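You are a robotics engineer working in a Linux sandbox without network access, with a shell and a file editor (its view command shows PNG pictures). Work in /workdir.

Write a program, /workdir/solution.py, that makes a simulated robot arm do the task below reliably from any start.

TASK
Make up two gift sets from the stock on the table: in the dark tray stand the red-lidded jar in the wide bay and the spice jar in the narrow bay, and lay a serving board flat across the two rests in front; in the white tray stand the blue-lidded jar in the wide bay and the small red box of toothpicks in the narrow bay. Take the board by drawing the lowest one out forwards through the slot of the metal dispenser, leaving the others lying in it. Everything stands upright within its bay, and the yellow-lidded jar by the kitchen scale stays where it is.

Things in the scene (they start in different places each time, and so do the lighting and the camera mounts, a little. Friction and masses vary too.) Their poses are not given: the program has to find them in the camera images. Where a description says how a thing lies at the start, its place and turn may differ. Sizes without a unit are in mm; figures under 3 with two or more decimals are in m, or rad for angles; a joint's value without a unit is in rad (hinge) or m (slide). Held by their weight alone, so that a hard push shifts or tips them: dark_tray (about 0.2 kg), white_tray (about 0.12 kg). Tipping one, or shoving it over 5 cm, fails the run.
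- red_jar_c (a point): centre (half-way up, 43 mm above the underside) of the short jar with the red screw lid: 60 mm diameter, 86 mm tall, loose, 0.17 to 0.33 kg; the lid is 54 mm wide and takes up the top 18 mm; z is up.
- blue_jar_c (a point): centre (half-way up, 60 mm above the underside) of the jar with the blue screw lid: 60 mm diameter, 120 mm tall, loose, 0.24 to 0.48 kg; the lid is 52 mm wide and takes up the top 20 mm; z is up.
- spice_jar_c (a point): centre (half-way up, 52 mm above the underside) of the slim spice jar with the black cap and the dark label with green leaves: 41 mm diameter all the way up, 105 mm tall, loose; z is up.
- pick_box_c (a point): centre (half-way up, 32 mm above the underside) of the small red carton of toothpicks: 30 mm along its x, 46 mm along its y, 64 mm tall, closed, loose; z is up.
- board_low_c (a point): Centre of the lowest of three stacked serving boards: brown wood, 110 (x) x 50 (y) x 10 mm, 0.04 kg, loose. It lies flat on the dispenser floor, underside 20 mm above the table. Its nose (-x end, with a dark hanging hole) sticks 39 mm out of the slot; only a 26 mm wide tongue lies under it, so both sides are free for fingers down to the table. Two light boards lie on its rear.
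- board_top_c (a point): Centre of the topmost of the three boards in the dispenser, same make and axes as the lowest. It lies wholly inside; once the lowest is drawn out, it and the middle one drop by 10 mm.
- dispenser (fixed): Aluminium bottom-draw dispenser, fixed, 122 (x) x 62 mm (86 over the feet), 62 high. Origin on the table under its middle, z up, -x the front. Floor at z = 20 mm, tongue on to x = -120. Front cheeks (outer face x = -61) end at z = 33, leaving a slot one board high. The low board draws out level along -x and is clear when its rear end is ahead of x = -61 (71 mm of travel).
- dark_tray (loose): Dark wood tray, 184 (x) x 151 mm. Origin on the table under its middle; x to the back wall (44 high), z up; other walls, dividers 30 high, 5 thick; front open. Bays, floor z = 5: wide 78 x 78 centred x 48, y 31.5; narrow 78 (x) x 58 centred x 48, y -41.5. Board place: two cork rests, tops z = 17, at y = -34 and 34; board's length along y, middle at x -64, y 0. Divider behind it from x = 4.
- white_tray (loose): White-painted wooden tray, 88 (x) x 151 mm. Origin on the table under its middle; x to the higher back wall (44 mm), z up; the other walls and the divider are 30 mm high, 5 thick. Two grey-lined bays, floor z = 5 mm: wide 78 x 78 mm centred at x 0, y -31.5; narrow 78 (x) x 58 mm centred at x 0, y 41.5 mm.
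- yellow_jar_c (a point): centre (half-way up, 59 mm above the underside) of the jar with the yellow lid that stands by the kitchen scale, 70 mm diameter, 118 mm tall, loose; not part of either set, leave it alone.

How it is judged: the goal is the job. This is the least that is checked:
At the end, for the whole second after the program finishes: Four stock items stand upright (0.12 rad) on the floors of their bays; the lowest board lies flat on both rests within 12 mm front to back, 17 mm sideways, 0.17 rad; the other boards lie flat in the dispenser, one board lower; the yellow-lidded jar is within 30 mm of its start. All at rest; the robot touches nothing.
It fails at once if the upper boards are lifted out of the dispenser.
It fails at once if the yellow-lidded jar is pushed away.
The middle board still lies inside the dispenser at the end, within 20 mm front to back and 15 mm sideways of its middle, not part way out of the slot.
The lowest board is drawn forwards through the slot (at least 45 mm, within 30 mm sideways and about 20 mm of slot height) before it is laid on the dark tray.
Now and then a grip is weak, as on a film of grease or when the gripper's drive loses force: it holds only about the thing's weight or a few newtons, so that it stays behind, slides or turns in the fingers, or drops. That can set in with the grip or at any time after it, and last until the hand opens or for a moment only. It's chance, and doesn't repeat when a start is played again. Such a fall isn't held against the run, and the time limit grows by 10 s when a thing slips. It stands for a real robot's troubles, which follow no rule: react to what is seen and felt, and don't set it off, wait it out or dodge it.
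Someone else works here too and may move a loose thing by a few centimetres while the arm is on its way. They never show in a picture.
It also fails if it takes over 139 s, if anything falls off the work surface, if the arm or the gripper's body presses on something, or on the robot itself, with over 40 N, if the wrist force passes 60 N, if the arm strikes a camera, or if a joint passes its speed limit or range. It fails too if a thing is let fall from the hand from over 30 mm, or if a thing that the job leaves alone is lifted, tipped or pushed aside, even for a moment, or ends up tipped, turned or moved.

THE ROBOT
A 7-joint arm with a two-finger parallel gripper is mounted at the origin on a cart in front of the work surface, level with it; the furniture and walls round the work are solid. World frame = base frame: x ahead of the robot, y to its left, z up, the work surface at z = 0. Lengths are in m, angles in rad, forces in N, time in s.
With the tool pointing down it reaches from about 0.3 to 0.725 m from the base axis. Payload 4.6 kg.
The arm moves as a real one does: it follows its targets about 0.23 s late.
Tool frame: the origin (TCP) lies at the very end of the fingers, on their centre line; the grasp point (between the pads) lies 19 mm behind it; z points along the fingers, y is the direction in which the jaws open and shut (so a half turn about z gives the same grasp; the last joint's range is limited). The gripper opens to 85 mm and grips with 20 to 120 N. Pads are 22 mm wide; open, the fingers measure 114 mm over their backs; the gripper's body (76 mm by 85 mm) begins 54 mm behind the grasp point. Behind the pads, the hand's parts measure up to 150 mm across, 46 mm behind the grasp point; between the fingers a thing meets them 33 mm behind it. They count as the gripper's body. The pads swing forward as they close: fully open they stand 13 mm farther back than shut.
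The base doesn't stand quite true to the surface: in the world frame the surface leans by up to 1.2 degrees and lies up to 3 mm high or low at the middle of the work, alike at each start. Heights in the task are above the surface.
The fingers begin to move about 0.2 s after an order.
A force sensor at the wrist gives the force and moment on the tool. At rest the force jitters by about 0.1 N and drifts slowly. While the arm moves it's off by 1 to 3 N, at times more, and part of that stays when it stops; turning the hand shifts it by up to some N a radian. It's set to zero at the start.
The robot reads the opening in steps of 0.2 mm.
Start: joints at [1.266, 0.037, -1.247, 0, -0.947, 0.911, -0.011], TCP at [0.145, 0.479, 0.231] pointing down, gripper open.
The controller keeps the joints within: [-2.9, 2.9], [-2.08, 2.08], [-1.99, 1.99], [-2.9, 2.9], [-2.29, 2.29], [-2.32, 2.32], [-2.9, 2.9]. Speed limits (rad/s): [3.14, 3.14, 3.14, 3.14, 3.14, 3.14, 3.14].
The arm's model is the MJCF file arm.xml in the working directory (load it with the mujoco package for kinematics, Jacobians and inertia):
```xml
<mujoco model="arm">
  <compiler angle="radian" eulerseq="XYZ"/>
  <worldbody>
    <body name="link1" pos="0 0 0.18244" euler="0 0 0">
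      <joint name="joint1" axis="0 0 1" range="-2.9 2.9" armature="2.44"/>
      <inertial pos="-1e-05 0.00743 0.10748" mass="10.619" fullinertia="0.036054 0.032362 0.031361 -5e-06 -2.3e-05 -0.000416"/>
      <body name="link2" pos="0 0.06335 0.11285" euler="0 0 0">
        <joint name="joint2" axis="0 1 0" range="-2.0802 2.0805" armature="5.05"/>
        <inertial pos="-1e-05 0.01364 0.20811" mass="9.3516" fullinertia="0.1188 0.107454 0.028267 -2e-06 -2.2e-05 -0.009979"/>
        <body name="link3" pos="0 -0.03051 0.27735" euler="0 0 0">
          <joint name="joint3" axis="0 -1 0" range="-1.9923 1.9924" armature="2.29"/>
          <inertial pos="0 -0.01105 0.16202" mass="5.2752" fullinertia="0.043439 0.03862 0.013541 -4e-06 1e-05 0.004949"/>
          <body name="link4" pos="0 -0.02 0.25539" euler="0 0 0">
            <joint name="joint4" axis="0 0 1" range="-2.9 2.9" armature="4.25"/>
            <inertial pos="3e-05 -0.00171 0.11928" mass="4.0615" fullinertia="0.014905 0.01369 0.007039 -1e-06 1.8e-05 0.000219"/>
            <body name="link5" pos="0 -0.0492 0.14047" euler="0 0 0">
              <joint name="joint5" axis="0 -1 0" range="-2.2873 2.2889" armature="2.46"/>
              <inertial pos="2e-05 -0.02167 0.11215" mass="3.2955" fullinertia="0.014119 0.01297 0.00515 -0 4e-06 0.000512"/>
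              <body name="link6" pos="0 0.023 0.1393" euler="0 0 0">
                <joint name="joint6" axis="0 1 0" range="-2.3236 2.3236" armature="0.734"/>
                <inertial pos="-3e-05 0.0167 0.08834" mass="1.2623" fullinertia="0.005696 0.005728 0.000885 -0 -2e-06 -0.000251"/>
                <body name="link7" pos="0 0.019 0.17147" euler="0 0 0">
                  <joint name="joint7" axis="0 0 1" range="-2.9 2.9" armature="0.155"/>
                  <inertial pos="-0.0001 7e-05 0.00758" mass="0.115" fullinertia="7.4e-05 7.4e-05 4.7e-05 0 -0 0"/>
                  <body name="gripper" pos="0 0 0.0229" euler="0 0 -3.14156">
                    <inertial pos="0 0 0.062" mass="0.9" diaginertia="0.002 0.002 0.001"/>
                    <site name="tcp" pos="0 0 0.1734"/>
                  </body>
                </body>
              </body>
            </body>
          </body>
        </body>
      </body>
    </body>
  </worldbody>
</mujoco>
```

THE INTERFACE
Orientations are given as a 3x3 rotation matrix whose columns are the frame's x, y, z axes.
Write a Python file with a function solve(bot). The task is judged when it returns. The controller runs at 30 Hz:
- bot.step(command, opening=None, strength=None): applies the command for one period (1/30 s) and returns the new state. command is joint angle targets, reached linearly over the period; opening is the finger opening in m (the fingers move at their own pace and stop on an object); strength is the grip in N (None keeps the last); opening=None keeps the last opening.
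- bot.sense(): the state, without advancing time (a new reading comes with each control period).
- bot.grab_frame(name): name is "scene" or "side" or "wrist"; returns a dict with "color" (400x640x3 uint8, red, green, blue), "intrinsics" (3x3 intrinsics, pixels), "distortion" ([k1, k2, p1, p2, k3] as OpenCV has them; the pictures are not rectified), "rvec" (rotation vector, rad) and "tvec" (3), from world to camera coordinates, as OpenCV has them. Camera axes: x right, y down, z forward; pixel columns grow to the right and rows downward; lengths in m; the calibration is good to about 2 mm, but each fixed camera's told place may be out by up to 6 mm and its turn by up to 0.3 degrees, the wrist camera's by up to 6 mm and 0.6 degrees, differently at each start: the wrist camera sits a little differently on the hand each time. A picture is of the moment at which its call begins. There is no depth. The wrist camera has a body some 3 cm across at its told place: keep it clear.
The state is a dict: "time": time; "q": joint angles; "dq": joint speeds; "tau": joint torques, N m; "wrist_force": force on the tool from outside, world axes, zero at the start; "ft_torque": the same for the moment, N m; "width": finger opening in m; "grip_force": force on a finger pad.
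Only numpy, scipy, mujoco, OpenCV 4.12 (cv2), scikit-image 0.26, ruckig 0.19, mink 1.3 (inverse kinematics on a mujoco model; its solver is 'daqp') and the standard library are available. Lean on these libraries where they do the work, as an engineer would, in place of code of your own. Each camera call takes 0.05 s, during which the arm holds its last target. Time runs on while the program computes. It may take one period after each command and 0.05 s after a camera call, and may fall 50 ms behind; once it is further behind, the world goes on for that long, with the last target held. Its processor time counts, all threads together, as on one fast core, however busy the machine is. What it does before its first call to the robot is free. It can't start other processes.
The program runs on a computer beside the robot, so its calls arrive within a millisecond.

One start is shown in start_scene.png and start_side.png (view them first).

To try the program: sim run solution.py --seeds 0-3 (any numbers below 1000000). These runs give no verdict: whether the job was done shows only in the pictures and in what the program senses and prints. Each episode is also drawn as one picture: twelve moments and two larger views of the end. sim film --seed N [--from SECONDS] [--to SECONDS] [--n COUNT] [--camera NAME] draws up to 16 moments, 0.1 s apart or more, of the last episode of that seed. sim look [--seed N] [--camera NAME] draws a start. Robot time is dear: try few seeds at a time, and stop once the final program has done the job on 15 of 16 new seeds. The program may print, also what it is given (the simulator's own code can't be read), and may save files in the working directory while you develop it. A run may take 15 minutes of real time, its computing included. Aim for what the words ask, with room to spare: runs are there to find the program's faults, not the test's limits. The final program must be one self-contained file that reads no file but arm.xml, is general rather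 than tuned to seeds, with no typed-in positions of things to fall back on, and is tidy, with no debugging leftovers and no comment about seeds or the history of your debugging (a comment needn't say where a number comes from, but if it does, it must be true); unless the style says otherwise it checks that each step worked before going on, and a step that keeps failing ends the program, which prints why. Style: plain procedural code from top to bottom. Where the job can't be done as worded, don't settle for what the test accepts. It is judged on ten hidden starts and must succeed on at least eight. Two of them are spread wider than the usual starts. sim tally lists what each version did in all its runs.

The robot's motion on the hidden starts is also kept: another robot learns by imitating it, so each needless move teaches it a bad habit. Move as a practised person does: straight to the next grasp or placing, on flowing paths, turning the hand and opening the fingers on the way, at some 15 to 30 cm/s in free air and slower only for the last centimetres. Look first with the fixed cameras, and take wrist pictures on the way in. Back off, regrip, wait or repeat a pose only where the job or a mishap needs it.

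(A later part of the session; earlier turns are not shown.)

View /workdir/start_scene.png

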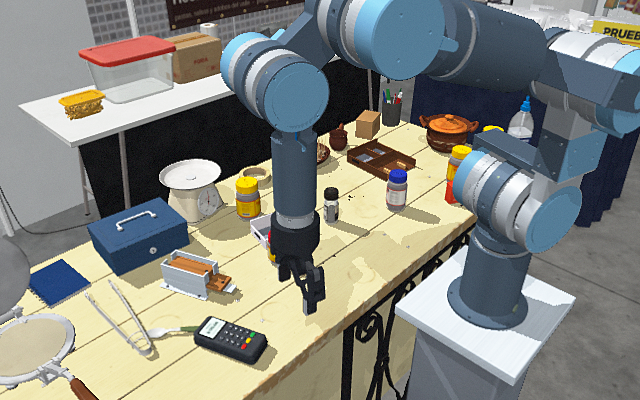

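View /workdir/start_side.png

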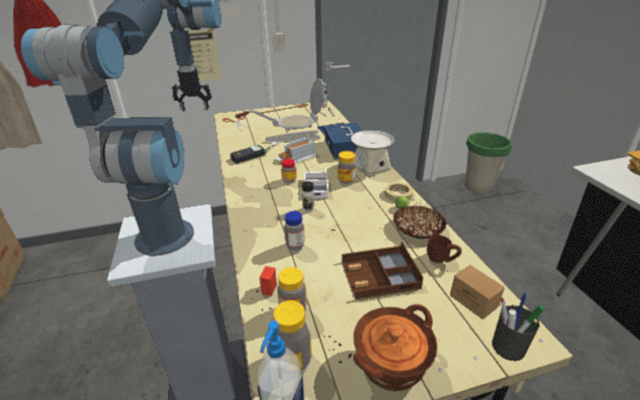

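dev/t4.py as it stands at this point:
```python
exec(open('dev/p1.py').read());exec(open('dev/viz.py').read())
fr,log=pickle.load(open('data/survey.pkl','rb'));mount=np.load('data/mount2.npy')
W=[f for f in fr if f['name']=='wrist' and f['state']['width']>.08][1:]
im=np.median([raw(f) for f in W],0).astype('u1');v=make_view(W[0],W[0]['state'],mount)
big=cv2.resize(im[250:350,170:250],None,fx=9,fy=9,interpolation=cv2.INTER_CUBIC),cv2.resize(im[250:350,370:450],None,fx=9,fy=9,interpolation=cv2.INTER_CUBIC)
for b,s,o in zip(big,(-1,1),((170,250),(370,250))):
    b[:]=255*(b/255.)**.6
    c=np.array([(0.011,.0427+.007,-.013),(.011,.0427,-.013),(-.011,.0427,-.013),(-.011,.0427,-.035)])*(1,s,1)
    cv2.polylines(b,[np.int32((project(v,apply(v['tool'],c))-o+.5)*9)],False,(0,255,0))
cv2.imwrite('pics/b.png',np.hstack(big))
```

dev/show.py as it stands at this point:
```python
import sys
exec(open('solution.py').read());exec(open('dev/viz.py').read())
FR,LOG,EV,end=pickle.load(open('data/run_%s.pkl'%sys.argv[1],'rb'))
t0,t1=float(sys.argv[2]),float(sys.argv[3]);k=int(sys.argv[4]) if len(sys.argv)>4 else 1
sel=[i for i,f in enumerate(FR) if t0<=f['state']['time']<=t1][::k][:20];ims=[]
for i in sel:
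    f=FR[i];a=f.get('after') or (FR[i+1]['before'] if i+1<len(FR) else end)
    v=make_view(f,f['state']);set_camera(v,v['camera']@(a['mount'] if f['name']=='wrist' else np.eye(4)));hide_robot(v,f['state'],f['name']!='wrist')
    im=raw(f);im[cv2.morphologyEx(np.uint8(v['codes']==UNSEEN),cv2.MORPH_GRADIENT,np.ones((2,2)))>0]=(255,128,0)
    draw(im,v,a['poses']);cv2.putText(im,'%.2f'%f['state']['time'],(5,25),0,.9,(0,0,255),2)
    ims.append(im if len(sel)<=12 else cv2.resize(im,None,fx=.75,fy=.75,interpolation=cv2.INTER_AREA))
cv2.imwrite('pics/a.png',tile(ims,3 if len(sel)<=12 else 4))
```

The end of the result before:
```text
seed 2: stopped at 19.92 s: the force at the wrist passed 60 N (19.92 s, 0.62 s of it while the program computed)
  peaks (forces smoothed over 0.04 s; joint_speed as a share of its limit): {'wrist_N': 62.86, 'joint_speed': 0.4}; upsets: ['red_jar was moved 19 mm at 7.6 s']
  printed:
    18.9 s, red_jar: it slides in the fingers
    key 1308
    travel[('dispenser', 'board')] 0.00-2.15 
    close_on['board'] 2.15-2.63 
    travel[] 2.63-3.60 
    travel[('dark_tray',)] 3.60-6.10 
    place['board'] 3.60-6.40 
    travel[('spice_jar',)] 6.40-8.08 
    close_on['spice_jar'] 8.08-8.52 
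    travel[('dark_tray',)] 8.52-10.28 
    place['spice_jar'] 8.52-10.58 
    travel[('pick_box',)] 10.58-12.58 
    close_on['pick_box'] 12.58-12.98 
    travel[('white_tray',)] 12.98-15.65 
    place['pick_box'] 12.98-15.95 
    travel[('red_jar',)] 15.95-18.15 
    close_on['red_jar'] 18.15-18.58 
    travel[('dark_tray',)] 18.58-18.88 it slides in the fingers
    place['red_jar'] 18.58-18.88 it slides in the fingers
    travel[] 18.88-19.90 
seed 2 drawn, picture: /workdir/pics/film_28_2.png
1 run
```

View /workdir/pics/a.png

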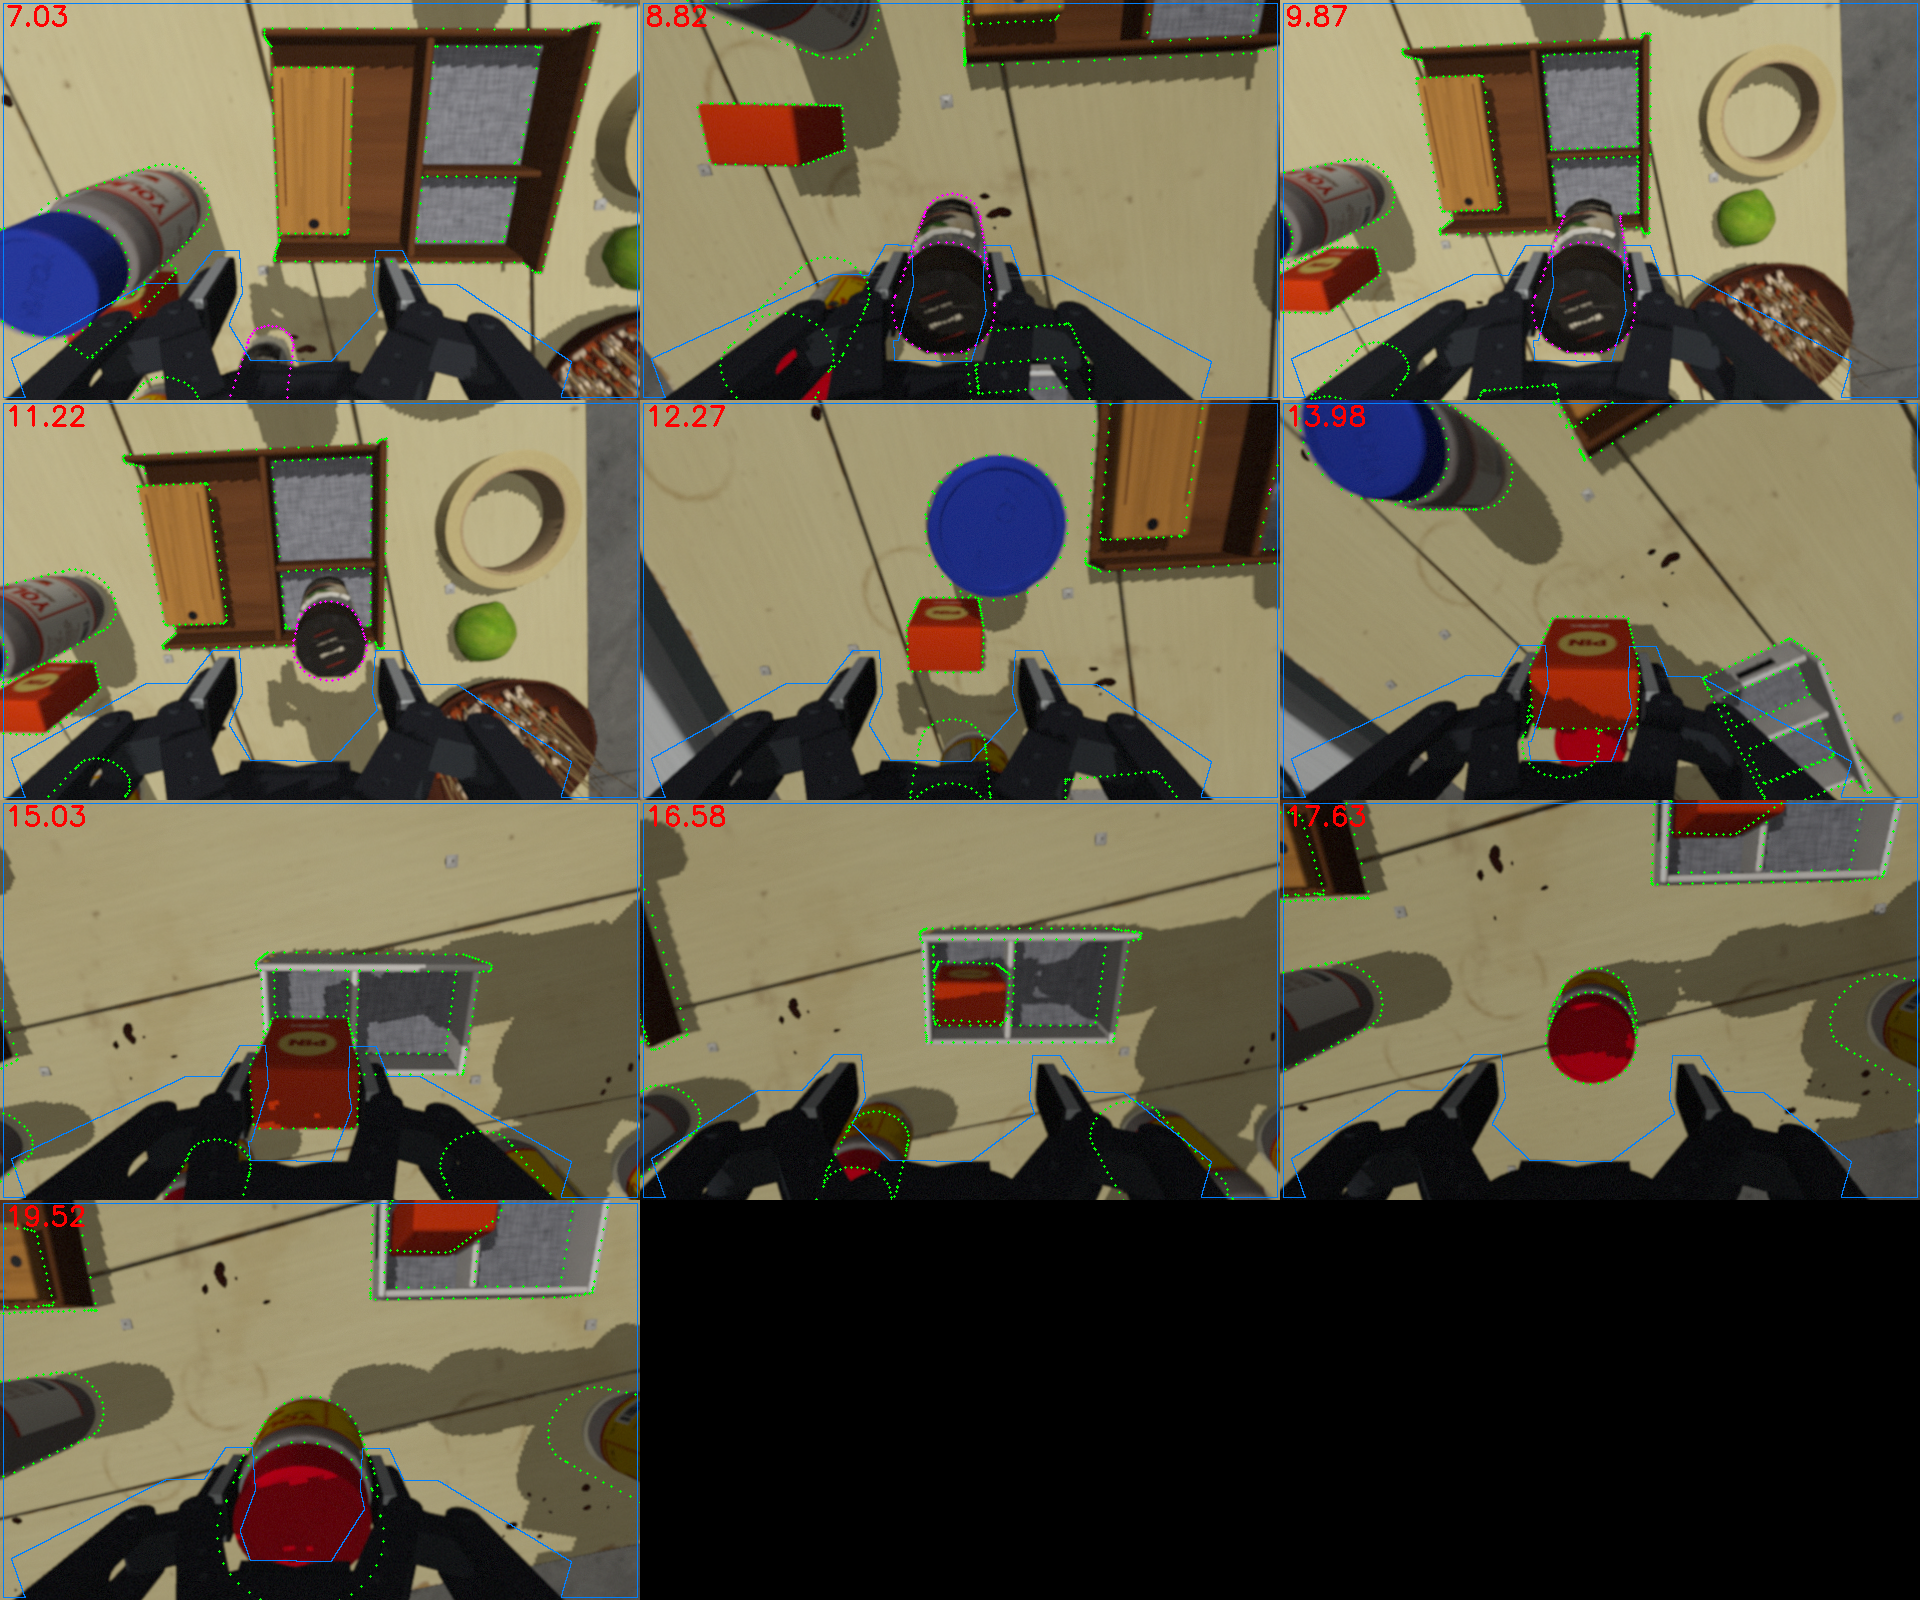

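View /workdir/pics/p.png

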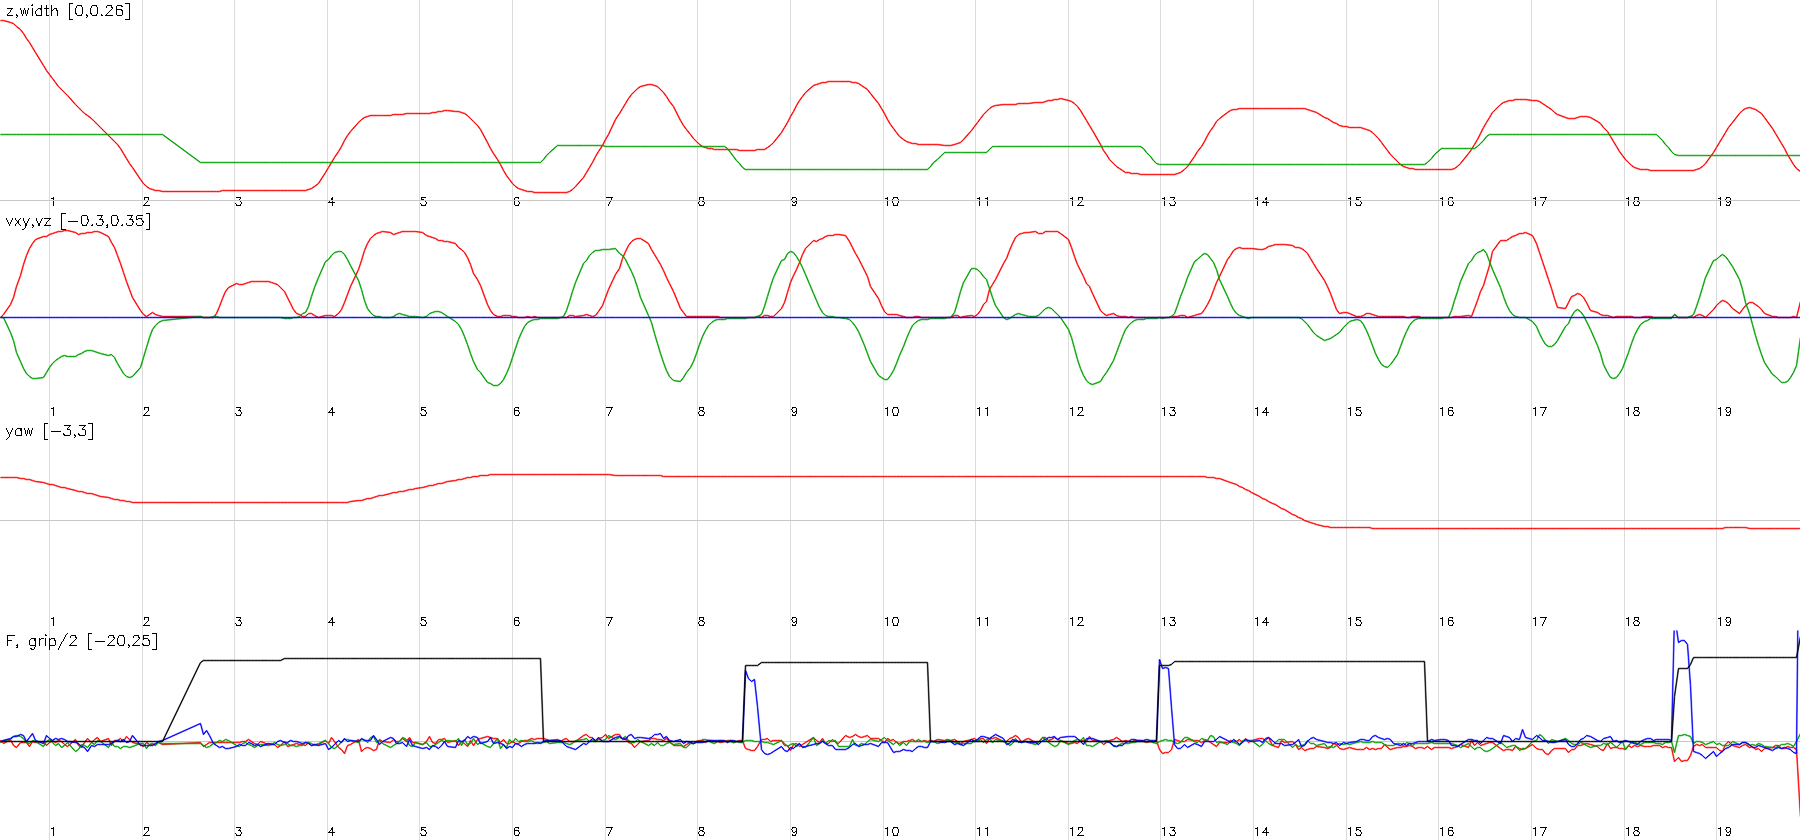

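```bash
cd /workdir; cat > dev/t5.py <<'E'
exec(open('solution.py').read());exec(open('dev/viz.py').read())
fr,log=pickle.load(open('data/survey.pkl','rb'));mount=np.load('data/mount2.npy')
W=[f for f in fr if f['name']=='wrist' and f['state']['width']>.08][1:]
K=dict(blue_jar=(461.4,31.6,0),red_jar=(389.1,-159.4,0),spice_jar=(498.2,-120.7,0),yellow_jar_2=(330,-423,0),yellow_jar_1=(694,190,0))
# side profile: for each height, the largest radius whose ring never falls on table pixels
ims=[]
for n,(x,y,_) in K.items():
    row=[]
    for i,f in enumerate(W):
        v=make_view(f,f['state']);set_camera(v,v['camera']@mount);hide_robot(v,f['state'],False)
        p=flat_pose(x*MM,y*MM)
        if n=='red_jar' and i>11:p=flat_pose(.4065,-.169)
        poses[n]=p
        if share_in_sight(n,v)<.75: continue
        c=np.array([x*MM,y*MM,0]) if not(n=='red_jar' and i>11) else p[:3,3]
        ang=np.hypot(*(v['eye']-c)[:2])/v['eye'][2]
        uv=project(v,apply(p,SKIN[n]));o=uv.mean(0)-90
        im=cv2.warpAffine(raw(f),np.array([[2.5,0,-2.5*o[0]+.75],[0,2.5,-2.5*o[1]+.75]]),(450,450),flags=cv2.INTER_CUBIC)
        im=(255*(im/255.)**.7).astype('u1');row.append((ang,draw(im,v,{n:p},2.5,o)))
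    row.sort(key=lambda r:-r[0]);ims+=[r[1] for r in row[:4]]+[ims[0]*0 if ims else None]*(4-len(row[:4]))
cv2.imwrite('pics/a.png',tile(ims[:16],4))
E
python dev/t5.py
```

View /workdir/pics/a.png

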